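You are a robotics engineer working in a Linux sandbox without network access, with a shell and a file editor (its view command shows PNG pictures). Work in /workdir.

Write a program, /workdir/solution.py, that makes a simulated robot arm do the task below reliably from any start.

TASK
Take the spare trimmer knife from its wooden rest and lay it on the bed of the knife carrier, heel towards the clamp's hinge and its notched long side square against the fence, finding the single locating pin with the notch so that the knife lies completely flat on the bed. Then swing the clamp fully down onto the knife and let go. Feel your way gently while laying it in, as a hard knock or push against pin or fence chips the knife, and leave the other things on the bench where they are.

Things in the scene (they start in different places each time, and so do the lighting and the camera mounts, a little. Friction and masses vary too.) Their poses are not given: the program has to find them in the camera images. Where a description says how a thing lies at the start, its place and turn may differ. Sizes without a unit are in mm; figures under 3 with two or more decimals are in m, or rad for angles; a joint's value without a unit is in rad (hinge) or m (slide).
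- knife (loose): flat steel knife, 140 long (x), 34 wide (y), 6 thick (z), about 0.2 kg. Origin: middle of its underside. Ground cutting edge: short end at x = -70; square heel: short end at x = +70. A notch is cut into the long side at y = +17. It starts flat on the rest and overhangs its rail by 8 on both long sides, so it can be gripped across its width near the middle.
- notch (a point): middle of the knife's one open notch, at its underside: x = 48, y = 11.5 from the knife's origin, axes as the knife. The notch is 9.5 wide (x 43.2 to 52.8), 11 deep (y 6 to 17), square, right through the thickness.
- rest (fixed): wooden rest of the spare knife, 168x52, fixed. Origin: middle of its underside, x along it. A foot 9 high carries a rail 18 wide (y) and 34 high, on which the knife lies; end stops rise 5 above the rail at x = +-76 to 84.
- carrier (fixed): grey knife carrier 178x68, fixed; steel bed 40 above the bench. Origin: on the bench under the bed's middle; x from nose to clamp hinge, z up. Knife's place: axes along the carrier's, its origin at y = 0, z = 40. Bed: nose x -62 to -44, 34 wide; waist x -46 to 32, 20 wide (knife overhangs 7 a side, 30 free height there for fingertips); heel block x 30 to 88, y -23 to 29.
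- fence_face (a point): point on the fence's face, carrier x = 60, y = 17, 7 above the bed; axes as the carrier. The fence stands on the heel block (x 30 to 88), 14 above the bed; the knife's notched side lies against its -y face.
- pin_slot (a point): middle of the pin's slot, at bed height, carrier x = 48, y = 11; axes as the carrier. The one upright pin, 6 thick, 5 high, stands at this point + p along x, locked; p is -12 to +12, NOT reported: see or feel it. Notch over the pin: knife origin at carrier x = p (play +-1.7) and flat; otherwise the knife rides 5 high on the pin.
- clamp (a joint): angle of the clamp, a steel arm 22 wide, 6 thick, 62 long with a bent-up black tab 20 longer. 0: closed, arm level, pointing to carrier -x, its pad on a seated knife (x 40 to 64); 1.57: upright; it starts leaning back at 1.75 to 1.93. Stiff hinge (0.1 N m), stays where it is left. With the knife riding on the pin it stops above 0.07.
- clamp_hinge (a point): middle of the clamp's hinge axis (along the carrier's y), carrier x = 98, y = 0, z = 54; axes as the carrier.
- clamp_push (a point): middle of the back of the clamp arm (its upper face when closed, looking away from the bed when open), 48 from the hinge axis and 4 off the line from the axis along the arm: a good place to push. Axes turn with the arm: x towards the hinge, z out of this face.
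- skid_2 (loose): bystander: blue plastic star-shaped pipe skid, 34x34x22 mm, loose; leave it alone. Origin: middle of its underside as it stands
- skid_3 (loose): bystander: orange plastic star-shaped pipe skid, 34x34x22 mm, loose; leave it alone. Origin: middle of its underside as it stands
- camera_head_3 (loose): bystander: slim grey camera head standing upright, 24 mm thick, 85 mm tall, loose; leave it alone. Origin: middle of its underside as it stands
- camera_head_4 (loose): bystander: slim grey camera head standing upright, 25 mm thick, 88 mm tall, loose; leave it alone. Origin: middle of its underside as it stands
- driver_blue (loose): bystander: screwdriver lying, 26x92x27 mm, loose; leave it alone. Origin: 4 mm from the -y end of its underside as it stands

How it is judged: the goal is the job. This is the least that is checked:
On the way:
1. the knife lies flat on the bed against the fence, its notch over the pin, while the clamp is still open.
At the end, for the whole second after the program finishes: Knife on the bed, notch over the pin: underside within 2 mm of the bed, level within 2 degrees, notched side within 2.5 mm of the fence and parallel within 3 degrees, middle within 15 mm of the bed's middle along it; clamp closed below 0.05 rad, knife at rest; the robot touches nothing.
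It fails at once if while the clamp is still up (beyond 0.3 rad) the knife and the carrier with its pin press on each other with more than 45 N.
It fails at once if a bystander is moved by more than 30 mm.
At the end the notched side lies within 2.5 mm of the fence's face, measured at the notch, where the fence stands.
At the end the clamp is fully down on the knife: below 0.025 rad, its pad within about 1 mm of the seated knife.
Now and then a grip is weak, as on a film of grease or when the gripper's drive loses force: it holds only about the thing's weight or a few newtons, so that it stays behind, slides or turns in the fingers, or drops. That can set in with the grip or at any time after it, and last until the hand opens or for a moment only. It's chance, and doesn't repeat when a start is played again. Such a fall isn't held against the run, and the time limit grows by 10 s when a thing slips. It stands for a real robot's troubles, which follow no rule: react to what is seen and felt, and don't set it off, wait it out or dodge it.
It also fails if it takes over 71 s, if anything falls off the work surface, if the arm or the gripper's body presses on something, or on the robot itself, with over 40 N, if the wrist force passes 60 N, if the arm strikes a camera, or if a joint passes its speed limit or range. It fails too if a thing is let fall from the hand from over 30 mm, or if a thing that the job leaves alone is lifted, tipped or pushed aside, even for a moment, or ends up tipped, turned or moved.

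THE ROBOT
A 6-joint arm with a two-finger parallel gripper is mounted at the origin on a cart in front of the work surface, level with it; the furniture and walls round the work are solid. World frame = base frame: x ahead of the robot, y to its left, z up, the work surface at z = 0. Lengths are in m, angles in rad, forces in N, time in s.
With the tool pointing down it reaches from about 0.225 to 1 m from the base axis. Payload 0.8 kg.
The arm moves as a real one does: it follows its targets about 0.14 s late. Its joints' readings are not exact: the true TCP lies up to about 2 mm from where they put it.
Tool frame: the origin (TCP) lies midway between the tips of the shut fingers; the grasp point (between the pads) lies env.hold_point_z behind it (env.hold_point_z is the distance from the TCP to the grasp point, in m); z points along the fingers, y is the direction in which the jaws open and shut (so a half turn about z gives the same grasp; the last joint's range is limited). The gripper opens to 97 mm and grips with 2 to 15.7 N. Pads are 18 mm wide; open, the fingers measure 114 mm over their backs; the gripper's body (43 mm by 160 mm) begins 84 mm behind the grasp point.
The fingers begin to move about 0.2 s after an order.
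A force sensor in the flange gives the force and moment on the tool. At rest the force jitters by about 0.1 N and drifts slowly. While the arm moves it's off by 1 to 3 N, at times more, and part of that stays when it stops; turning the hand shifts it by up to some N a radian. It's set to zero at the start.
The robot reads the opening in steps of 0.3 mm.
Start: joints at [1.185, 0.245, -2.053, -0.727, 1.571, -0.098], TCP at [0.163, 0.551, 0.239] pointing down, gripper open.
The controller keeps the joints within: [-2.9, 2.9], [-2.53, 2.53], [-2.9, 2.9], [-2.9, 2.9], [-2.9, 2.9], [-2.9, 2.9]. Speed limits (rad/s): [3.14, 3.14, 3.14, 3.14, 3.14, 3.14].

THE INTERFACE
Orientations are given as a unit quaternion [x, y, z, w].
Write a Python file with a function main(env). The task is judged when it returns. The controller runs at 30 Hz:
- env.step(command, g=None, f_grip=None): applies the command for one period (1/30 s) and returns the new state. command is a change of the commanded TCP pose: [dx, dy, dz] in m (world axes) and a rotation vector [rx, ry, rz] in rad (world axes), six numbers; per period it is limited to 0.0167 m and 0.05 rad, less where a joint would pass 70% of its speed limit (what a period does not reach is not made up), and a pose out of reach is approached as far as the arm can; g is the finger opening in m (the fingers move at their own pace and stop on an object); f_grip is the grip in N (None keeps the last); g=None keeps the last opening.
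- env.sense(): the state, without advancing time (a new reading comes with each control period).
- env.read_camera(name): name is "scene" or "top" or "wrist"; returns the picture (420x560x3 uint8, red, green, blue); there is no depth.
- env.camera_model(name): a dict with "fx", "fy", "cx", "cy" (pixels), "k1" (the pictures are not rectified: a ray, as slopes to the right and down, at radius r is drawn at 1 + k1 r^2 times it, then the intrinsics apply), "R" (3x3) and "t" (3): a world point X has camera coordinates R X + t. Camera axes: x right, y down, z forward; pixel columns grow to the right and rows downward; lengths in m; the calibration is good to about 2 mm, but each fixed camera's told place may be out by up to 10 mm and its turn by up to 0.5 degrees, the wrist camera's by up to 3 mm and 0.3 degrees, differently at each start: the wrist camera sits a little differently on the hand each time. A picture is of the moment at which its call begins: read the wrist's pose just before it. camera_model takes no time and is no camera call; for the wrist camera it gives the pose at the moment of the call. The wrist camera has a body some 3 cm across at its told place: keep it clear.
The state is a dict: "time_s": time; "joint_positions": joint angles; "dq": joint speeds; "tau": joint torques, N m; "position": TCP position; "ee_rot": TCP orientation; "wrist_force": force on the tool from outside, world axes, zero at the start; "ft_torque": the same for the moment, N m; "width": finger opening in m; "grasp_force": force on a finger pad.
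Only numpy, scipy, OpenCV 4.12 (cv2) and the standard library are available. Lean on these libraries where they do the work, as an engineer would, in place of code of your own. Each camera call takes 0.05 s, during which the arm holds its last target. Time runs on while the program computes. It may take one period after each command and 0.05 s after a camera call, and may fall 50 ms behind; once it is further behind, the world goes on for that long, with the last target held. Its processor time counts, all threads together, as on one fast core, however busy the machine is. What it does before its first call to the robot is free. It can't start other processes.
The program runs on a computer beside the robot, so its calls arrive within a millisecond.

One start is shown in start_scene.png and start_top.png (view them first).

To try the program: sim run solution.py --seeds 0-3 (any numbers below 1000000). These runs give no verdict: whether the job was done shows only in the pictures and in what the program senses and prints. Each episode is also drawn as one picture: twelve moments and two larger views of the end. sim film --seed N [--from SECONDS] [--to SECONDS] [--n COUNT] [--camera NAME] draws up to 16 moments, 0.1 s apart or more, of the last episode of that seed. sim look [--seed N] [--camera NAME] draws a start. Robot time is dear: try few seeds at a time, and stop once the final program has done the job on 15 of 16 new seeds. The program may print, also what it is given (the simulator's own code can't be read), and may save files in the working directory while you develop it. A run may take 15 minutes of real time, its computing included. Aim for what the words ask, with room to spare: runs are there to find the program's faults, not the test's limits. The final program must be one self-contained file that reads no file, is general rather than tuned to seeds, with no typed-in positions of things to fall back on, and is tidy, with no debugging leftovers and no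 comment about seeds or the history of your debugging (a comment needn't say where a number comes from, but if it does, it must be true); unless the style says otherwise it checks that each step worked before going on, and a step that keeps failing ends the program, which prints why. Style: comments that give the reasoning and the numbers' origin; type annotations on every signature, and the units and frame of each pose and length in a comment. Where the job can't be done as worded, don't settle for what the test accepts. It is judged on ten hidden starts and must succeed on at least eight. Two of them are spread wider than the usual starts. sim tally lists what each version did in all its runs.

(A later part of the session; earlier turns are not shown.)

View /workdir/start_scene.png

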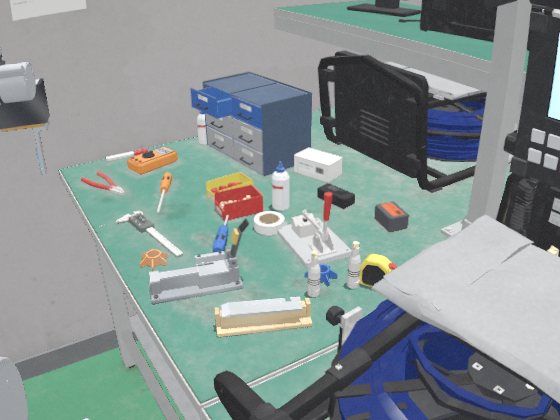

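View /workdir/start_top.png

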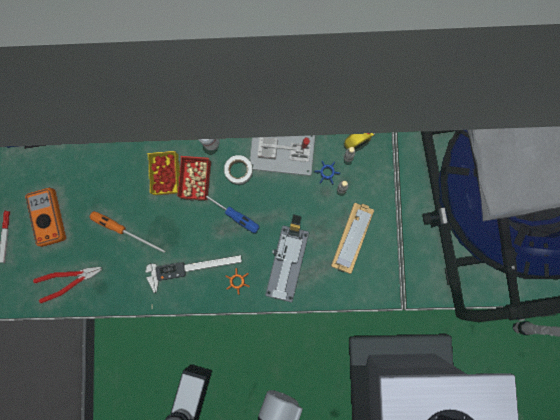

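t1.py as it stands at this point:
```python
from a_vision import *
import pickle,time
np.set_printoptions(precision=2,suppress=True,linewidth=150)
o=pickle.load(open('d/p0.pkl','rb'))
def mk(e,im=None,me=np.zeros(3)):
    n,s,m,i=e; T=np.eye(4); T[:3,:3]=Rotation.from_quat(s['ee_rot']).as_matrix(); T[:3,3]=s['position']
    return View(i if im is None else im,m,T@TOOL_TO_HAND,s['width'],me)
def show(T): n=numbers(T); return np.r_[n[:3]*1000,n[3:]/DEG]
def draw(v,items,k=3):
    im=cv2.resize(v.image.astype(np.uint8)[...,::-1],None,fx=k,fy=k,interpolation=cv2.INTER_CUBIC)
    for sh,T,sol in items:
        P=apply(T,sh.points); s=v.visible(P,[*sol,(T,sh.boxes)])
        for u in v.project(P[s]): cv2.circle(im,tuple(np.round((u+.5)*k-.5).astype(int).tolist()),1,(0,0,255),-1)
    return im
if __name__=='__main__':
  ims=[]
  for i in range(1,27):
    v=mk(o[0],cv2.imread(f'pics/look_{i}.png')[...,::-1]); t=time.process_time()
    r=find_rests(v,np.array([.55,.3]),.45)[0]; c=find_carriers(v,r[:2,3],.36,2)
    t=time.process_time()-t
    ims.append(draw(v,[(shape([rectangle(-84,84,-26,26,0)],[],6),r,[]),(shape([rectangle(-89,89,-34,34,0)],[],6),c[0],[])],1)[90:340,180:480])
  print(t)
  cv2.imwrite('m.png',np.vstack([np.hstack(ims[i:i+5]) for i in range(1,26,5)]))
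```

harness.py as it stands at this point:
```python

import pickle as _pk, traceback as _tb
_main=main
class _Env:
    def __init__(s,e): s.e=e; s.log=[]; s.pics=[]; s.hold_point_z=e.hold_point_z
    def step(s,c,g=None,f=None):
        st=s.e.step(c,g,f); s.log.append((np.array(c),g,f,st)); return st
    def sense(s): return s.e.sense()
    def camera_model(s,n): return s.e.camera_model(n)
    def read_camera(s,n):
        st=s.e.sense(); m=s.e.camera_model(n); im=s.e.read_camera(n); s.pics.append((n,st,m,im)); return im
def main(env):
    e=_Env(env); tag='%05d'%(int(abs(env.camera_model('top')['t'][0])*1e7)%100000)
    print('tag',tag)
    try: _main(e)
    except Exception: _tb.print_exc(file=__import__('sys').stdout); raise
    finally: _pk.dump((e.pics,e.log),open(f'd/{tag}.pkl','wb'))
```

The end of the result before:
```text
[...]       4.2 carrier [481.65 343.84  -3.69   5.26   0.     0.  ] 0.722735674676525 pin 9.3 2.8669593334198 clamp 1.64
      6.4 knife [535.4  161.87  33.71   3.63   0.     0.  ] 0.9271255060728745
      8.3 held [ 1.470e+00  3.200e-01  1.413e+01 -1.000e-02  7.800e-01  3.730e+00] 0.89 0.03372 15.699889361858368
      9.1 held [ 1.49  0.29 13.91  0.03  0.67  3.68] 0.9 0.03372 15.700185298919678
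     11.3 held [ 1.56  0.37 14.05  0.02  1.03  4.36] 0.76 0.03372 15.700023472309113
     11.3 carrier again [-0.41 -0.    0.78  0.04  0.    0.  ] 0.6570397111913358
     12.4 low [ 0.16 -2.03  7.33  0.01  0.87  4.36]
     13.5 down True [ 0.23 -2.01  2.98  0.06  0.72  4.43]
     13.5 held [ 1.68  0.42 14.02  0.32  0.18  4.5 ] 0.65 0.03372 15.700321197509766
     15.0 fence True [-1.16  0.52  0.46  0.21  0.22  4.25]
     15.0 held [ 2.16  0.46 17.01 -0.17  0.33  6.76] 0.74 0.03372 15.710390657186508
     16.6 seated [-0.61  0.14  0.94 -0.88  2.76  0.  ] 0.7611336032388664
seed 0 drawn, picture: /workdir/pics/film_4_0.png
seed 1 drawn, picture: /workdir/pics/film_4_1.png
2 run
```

```bash
cd /workdir; cat > plot.py <<'E'
import pickle,sys,numpy as np,cv2
def load(tag): return pickle.load(open(f'd/{tag}.pkl','rb'))
def plot(tag,t0,t1,out='m.png'):
    pics,log=load(tag)
    t=np.array([l[3]['time_s'] for l in log]); P=np.array([l[3]['position'] for l in log]); F=np.array([l[3]['wrist_force'] for l in log]); M=np.array([l[3]['ft_torque'] for l in log])
    C=pics[0][1]['position']+np.cumsum([l[0][:3] for l in log],0); W=np.array([[l[3]['width']*1000,l[3]['grasp_force']] for l in log])
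    m=(t>=t0)&(t<=t1); im=np.full((1250,1600,3),255,np.uint8)
    for k,(name,Y) in enumerate([('pos-cmd mm',(P-C)[m]*1000),('pos rel end',np.clip((P[m]-P[m][-1])*1000,-1000,1000)),('F',F[m]),('M',M[m]),('w,g',W[m])]):
        if k==0: Y=np.clip(Y,-6,6)
        lo,hi=Y.min(),Y.max(); y0=k*250
        for g in np.linspace(lo,hi,5):
            y=int(y0+235-(g-lo)/(hi-lo+1e-9)*220); cv2.line(im,(60,y),(1600,y),(225,225,225)); cv2.putText(im,'%.2f'%g,(0,y+4),0,.45,(0,0,0))
        X=60+(t[m]-t0)/(t1-t0)*1530
        for j in range(Y.shape[1]): cv2.polylines(im,[np.c_[X,y0+235-(Y[:,j]-lo)/(hi-lo+1e-9)*220].astype(np.int32)],False,[(0,0,255),(0,160,0),(255,0,0)][j],1,16)
        cv2.putText(im,name,(70,y0+14),0,.5,(0,0,0))
    for s in np.arange(np.ceil(t0),t1): x=int(60+(s-t0)/(t1-t0)*1530); cv2.line(im,(x,0),(x,1250),(210,210,210)); cv2.putText(im,'%d'%s,(x,1248),0,.5,(0,0,0))
    cv2.imwrite(out,im)
if __name__=='__main__': plot(sys.argv[1],float(sys.argv[2]),float(sys.argv[3]),*sys.argv[4:])
E
python3 plot.py 10184 6 16.5; python3 plot.py 90166 6 16.5 m2.png; python3 -c "
from plot import *
R=[]
for tag in ('10184','90166'):
  p,l=load(tag); R.append(np.hstack([cv2.resize(p[i][3][40:410,220:400,::-1],None,fx=2.2,fy=2.2,interpolation=cv2.INTER_CUBIC) for i in (3,6,7,9,10)]))
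cv2.imwrite('m3.png',np.vstack(R))"
```

View /workdir/m.png

View /workdir/m2.png

View /workdir/m3.png

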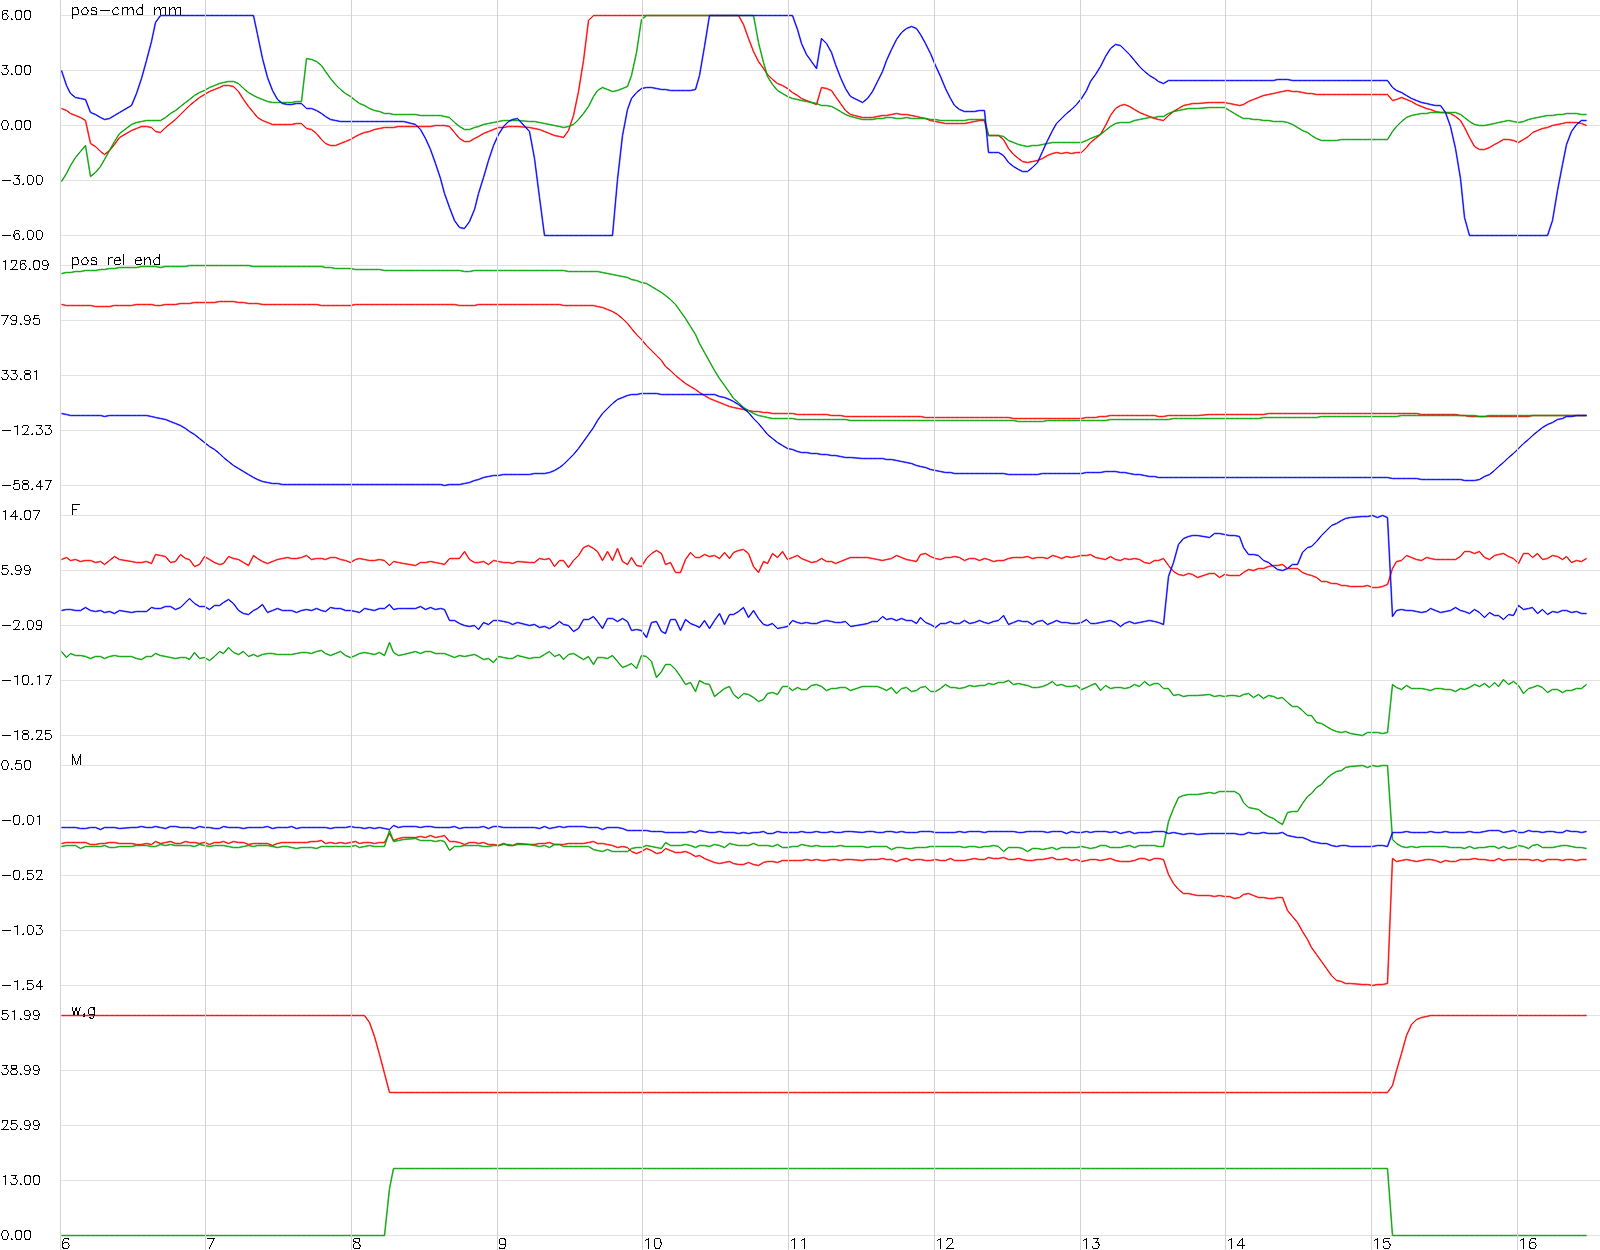

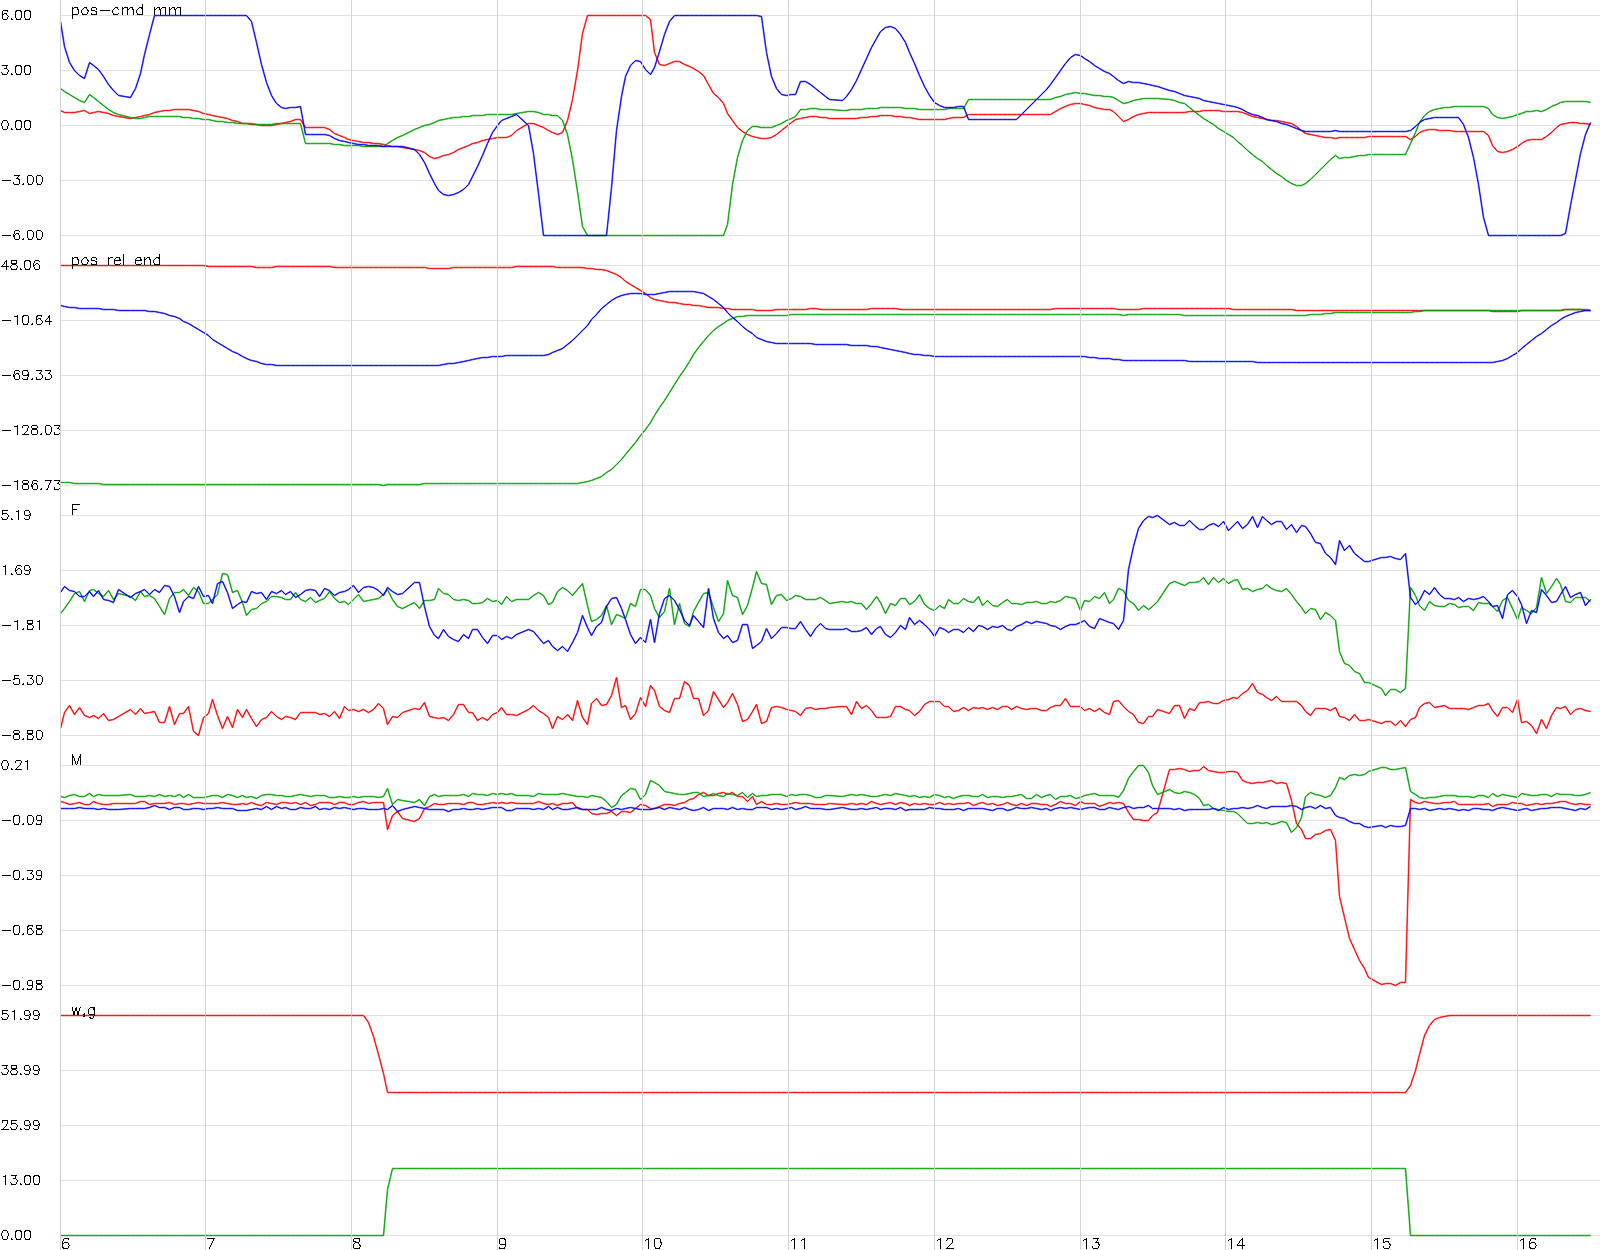

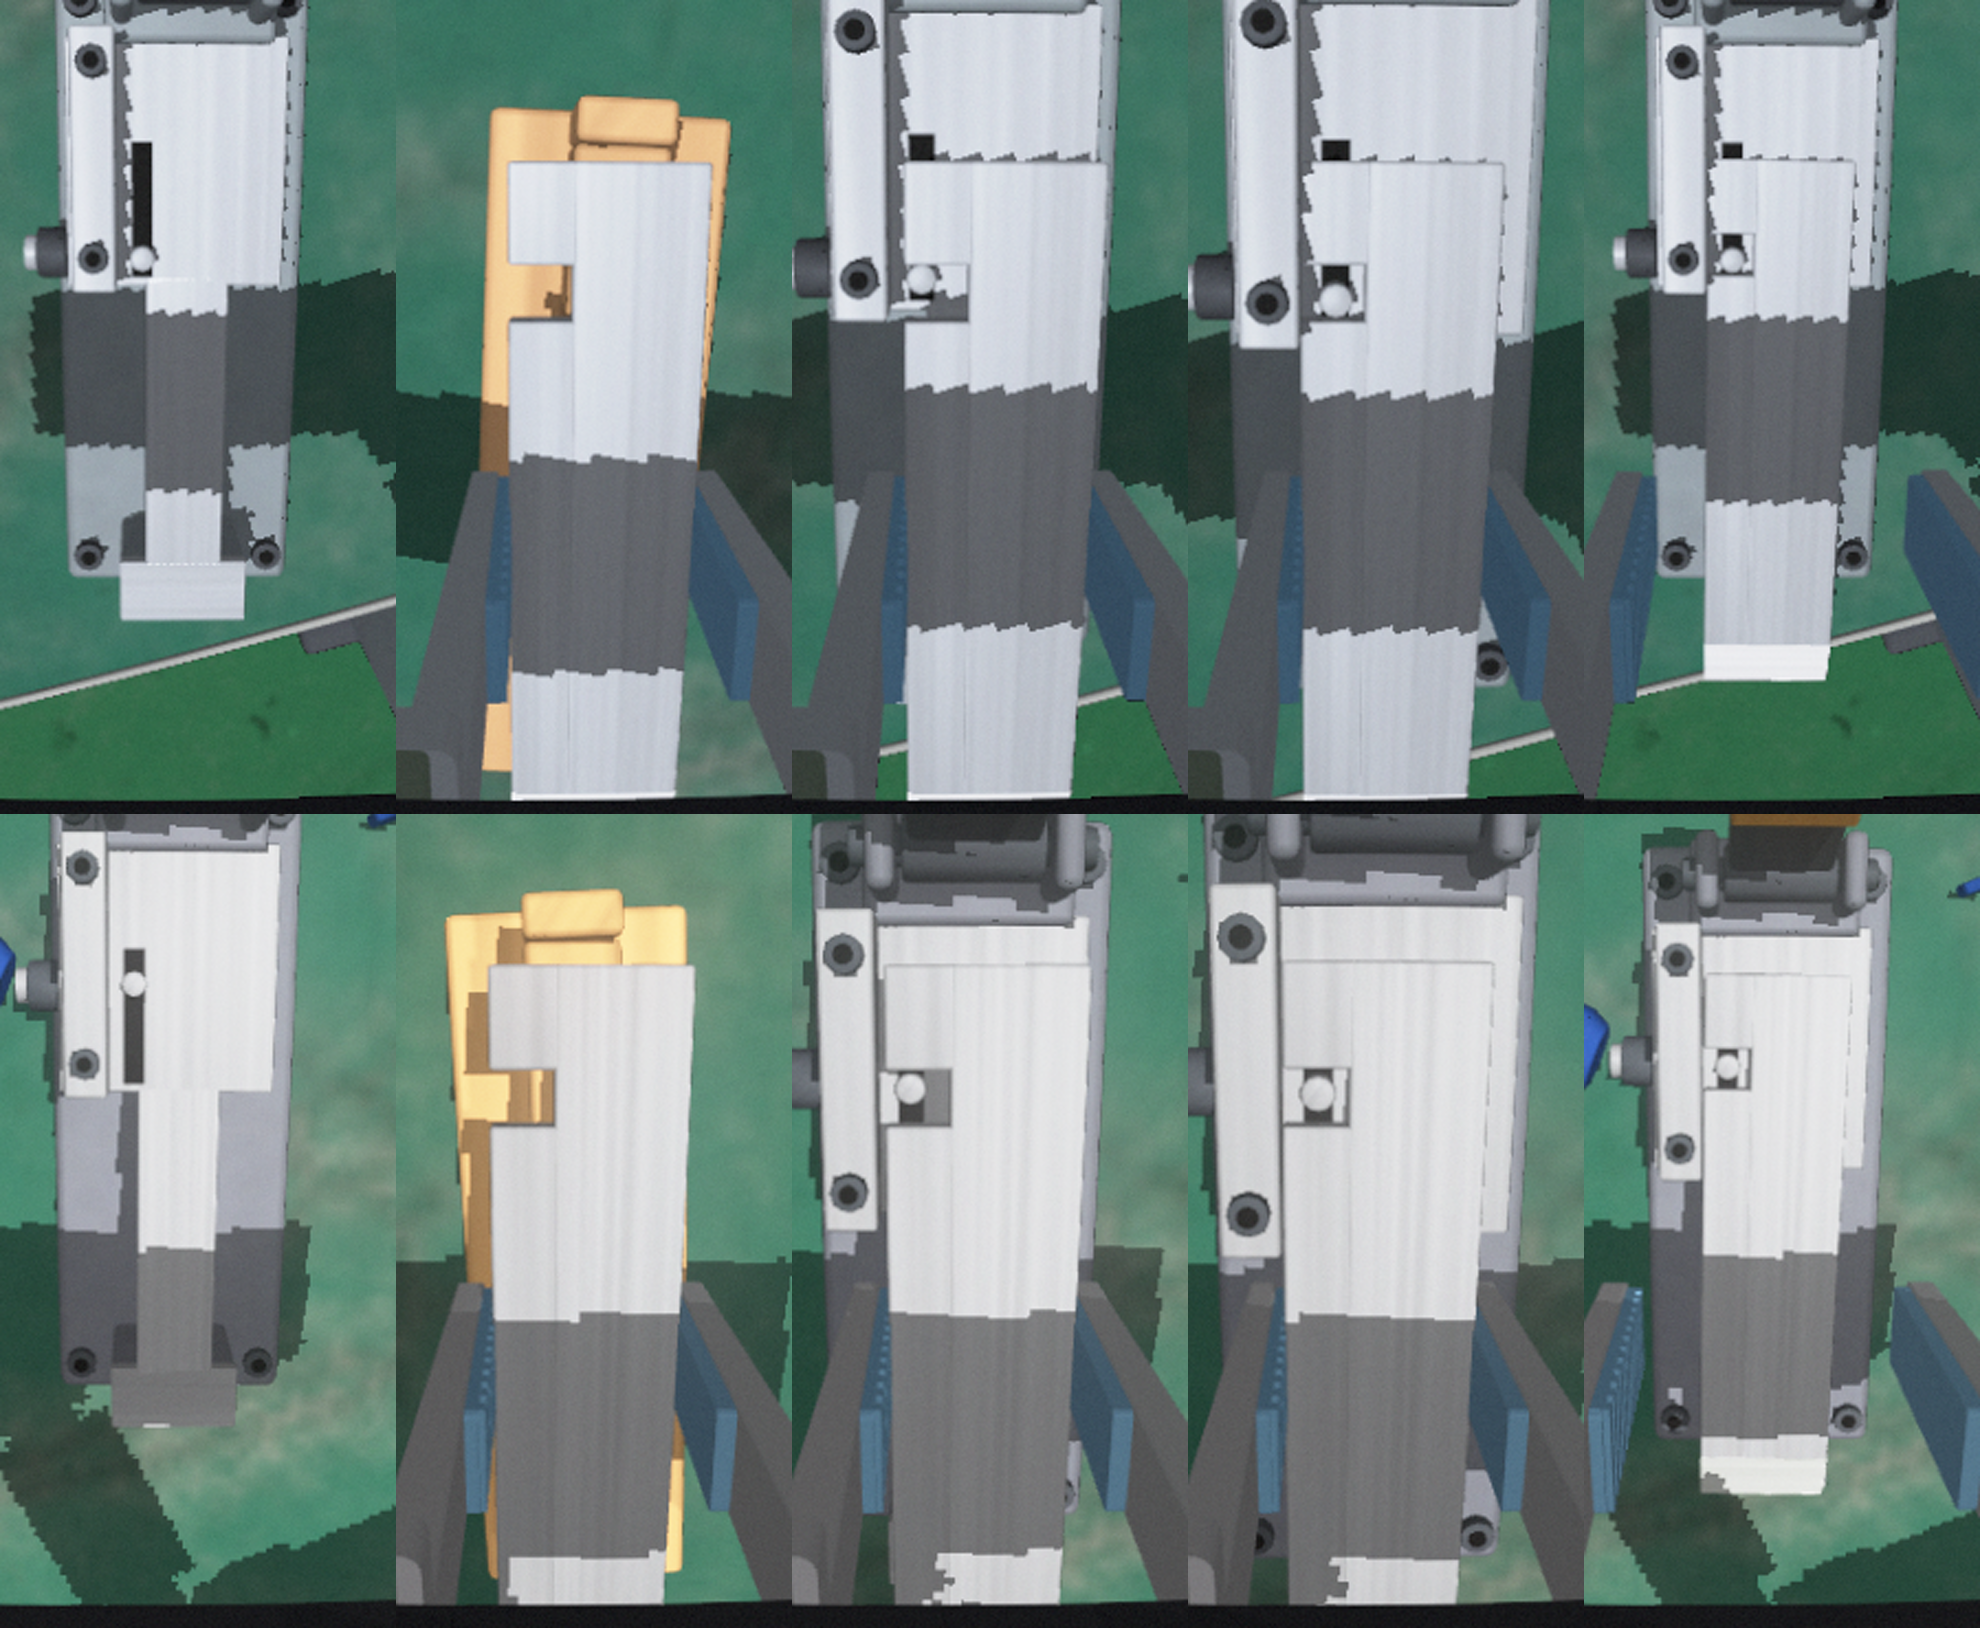

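```bash
cd /workdir; cat > t3.py <<'E'
from t1 import *
from plot import load
for tag,me,C,K,p in (('10184',[3.08,.86,-2.37],pose(.40592,.22307,-.003,-16.16*DEG),pose(.48925,.34915,.034,11*DEG),-.01015),('90166',[2.61,-2.17,-2.0],pose(.48165,.34384,-.0037,5.26*DEG),pose(.5354,.16187,.0337,3.63*DEG),.0093)):
  pics,log=load(tag); V=[mk(e,me=np.array(me)*MM) for e in pics]
  print(tag)
  for name,L in (('bed',[level(40, (30, 10), (-44, 10), (-44, 17), (-62, 17), (-62, -17), (-44, -17), (-44, -10),(30, -10), (30, -23), (88, -23), (88, 17)),rectangle(32.2, 63.8, 8.5, 13.5, 40),rectangle(30, 88, 17, 27, 54)]),('base',[rectangle(-66, 112, -34, 34, 8.5)]),('screws',[circle(*s,2.2) for s in SCREWS])):
    sh=shape(L,CARRIER.boxes.reshape(-1,6)/MM,1)
    for i in (2,3): T,q=fit(V[i],sh,C,[.005,.005,.005,.05,0,0]); print(name,i,show(relative(C,T)),round(q,2))
  for i in (5,6,7,8,9):
    g=V[i].hand@relative(V[5].hand,K)
    T,q=fit(V[i],KNIFE,g,[.005,.001,.005,.01,.1,0]); T2,q2=fit(V[i],KNIFE,g,[.005,.001,0,.01,0,0]);print(i,show(relative(V[i].hand,T)),round(q,2),show(relative(V[i].hand,T2)),round(q2,2),show(relative(C,V[i].hand)))
  print(show(relative(V[5].hand,K)))
  S=C@pose(p,0,.04); T,q=fit(V[10],KNIFE,S,[.003,.003,.003,.02,0,0]); print(show(relative(S,T)),q)
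cv2.imwrite('m.png',np.hstack([draw(V[5],[(KNIFE,K,[])],4)[250:,900:1600],draw(V[10],[(KNIFE,T,[])],4)[250:,900:1600]]))
E
python3 t3.py
```

View /workdir/m.png

```text
10184
bed 2 [ 1.91 -0.06  0.65 -0.07  0.    0.  ] 0.91
bed 3 [-0.01 -0.03 -0.05  0.02  0.    0.  ] 0.76
base 2 [ 0.33 -1.21 -4.13 -0.06  0.    0.  ] 0.73
base 3 [ 0.45  0.09 -0.7  -0.05  0.    0.  ] 0.91
screws 2 [ 2.78  1.61  6.54 -0.63  0.    0.  ] 0.53
screws 3 [ 0.04 -0.24  0.5  -0.22  0.    0.  ] 0.59
5 [ 0.14  0.09 11.26 -0.06  0.35  0.01] 0.89 [ 0.3   0.32 12.98 -0.19  0.06  0.01] 0.76 [ 44.98 143.59  24.02  27.17  -0.06  -0.01]
6 [ 0.11  0.09 11.35 -0.09  0.44  0.01] 0.9 [ 0.2   0.28 12.98 -0.24  0.06  0.01] 0.75 [ 45.07 143.26  33.21  27.15  -0.08  -0.01]
7 [ 0.09  0.13 11.51 -0.1   0.3   0.01] 0.79 [ 0.16  0.41 12.98 -0.04  0.06  0.01] 0.68 [-10.56  -3.49  46.77   0.02  -0.13   0.04]
8 [ 0.25  0.07 11.79 -0.13 -0.1   0.01] 0.73 [ 0.31  0.23 12.98 -0.27  0.06  0.01] 0.72 [-9.55 -1.98 30.21  0.12 -0.37  0.17]
9 [ 0.53  0.27 12.4   0.2  -0.83  0.01] 0.62 [ 0.42  0.38 12.98  0.12  0.06  0.01] 0.67 [-8.59 -0.17 30.19 -0.03 -0.61  0.03]
[ 0.3   0.64 12.98 -0.01  0.06  0.01]
[ 1.29  0.36  2.62 -0.77  0.    0.  ] 0.7894736842105263
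90166
bed 2 [ 0.75 -0.04  1.89  0.14  0.    0.  ] 0.95
bed 3 [-0.01  0.01  0.43 -0.02  0.    0.  ] 0.72
base 2 [ 0.59  1.46 -3.85  0.    0.    0.  ] 0.91
base 3 [-0.51 -0.06 -1.22 -0.03  0.    0.  ] 0.85
screws 2 [0.64 0.14 3.03 0.3  0.   0.  ] 0.82
screws 3 [0.31 0.29 1.43 0.3  0.   0.  ] 0.61
5 [ 1.49  0.   13.28 -0.02  0.76  0.  ] 0.86 [ 1.56  0.   14.16 -0.06 -0.12  0.  ] 0.76 [  35.24 -186.65   23.25   -1.69    0.12   -0.  ]
6 [ 1.51 -0.03 13.02  0.03  0.54  0.  ] 0.89 [ 1.54  0.   14.16 -0.01 -0.12  0.  ] 0.78 [  36.27 -185.54   34.     -1.62   -0.08    0.03]
7 [ 1.25  0.23 14.14 -0.32  2.66  0.  ] 0.76 [ 1.73  0.16 14.16  0.24 -0.12  0.  ] 0.61 [ 7.92 -2.4  45.84 -0.   -0.17  0.01]
8 [ 1.75  0.13 13.24  0.41 -0.37  0.  ] 0.64 [ 1.71  0.25 14.16  0.35 -0.12  0.  ] 0.61 [ 8.04 -2.36 28.94  0.05 -0.31  0.07]
9 [ 2.38  0.24 16.59  0.29 -1.6   0.  ] 0.68 [ 1.63 -0.17 14.16 -0.14 -0.12  0.  ] 0.73 [ 6.45  0.04 26.46 -0.11  0.04 -0.25]
[ 1.55  0.56 14.16  0.06 -0.12  0.  ]
[-0.79  0.12  3.83 -0.92  0.    0.  ] 0.6639676113360324
```

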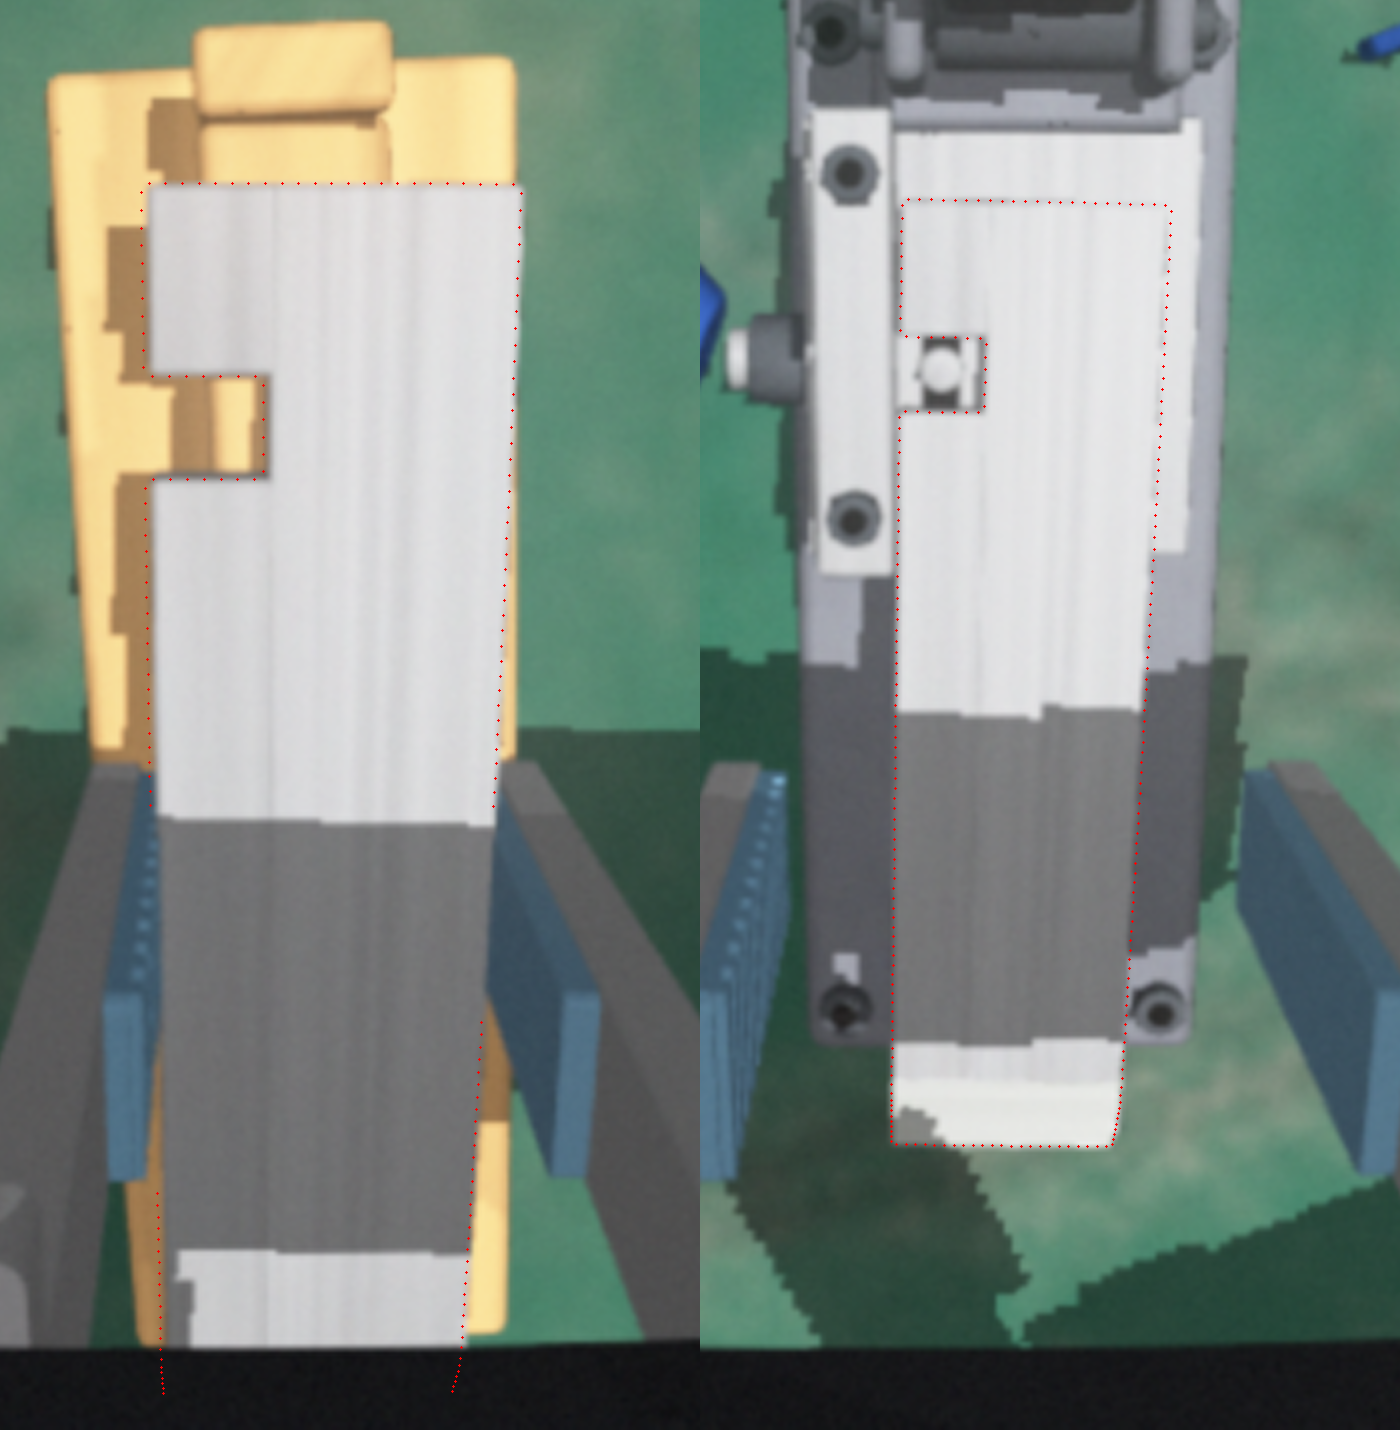

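```bash
cd /workdir; cat > t4.py <<'E'
from t1 import *
from plot import load
L=[level(40, (30, 10), (-44, 10), (-44, 17), (-62, 17), (-62, -17), (-44, -17), (-44, -10),(30, -10), (30, -23), (88, -23), (88, 17)),rectangle(32.2, 63.8, 8.5, 13.5, 40),rectangle(30, 88, 17, 27, 54),rectangle(-66, 112, -34, 34, 8.5)]
segs=[(l[i],l[i+1]) for l in L for i in range(len(l)-1)]
out=[];ims=[]
for tag,me,C in (('10184',[3.08,.86,-2.37],pose(.40592,.22307,0,-16.16*DEG)),('90166',[2.61,-2.17,-2.0],pose(.48165,.34384,0,5.26*DEG))):
  pics,log=load(tag); v=mk(pics[3],me=np.array(me)*MM)
  T,q=fit(v,CARRIER,C,[.005,.005,0,.05,0,0]); print(q,show(relative(C,T))); r=[]
  for a,b in segs:
    s=shape([[a,b]],[],.5); P=apply(T,s.points); px,n=v.normals(P,s.tangents@T[:3,:3].T); sh,c=v.find_edges(px,n,3)
    ax=1 if a[1]==b[1] else 0; e=T[:3,ax]; j=((v.project(P+e*MM)-px)*n).sum(1); r.append((np.median(sh/j),np.median(c)))
  out.append(r); ims.append(draw(v,[(CARRIER,T,[])],5)[:1700,1100:1900])
for s,a,b in zip(segs,*out): print(s,np.array(a),np.array(b))
cv2.imwrite('m.png',np.hstack(ims))
E
python3 t4.py
```

View /workdir/m.png

```text
0.6185185185185185 [1.64 0.22 0.   0.1  0.   0.  ]
0.6062846580406654 [1.61 0.24 0.   0.25 0.   0.  ]
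((30, 10, 40), (-44, 10, 40)) [-0.28  0.13] [-0.33  0.3 ]
((-44, 10, 40), (-44, 17, 40)) [-0.19  0.32] [0.13 0.13]
((-44, 17, 40), (-62, 17, 40)) [-0.24  0.28] [0.01 0.08]
((-62, 17, 40), (-62, -17, 40)) [0.3  0.29] [0.37 0.05]
((-62, -17, 40), (-44, -17, 40)) [0.26 0.37] [0.07 0.06]
((-44, -17, 40), (-44, -10, 40)) [-0.01  0.33] [0.05 0.14]
((-44, -10, 40), (30, -10, 40)) [0.07 0.1 ] [0.19 0.12]
((30, -10, 40), (30, -23, 40)) [-0.54  0.23] [0.23 0.1 ]
((30, -23, 40), (88, -23, 40)) [0.05 0.18] [-0.    0.12]
((88, -23, 40), (88, 17, 40)) [-1.1   0.09] [-0.78  0.1 ]
((32.2, 8.5, 40), (63.8, 8.5, 40)) [-0.2  0.7] [-0.08  0.38]
((63.8, 8.5, 40), (63.8, 13.5, 40)) [-0.19  0.58] [-0.04  0.33]
((63.8, 13.5, 40), (32.2, 13.5, 40)) [-0.47  0.51] [-0.3   0.33]
((32.2, 13.5, 40), (32.2, 8.5, 40)) [-0.33  0.44] [-0.25  0.38]
((30, 17, 54), (88, 17, 54)) [-0.04  0.25] [0.05 0.14]
((88, 17, 54), (88, 27, 54)) [-0.84  0.14] [-0.48  0.46]
((88, 27, 54), (30, 27, 54)) [0.31 0.12] [-0.58  0.24]
((30, 27, 54), (30, 17, 54)) [0.07 0.36] [0.68 0.11]
((-66, -34, 8.5), (112, -34, 8.5)) [0.53 0.2 ] [0.53 0.13]
((112, -34, 8.5), (112, 34, 8.5)) [-0.9   0.17] [-0.82  0.13]
((112, 34, 8.5), (-66, 34, 8.5)) [-0.56  0.18] [-0.53  0.14]
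((-66, 34, 8.5), (-66, -34, 8.5)) [0.3  0.01] [0.32 0.02]
```

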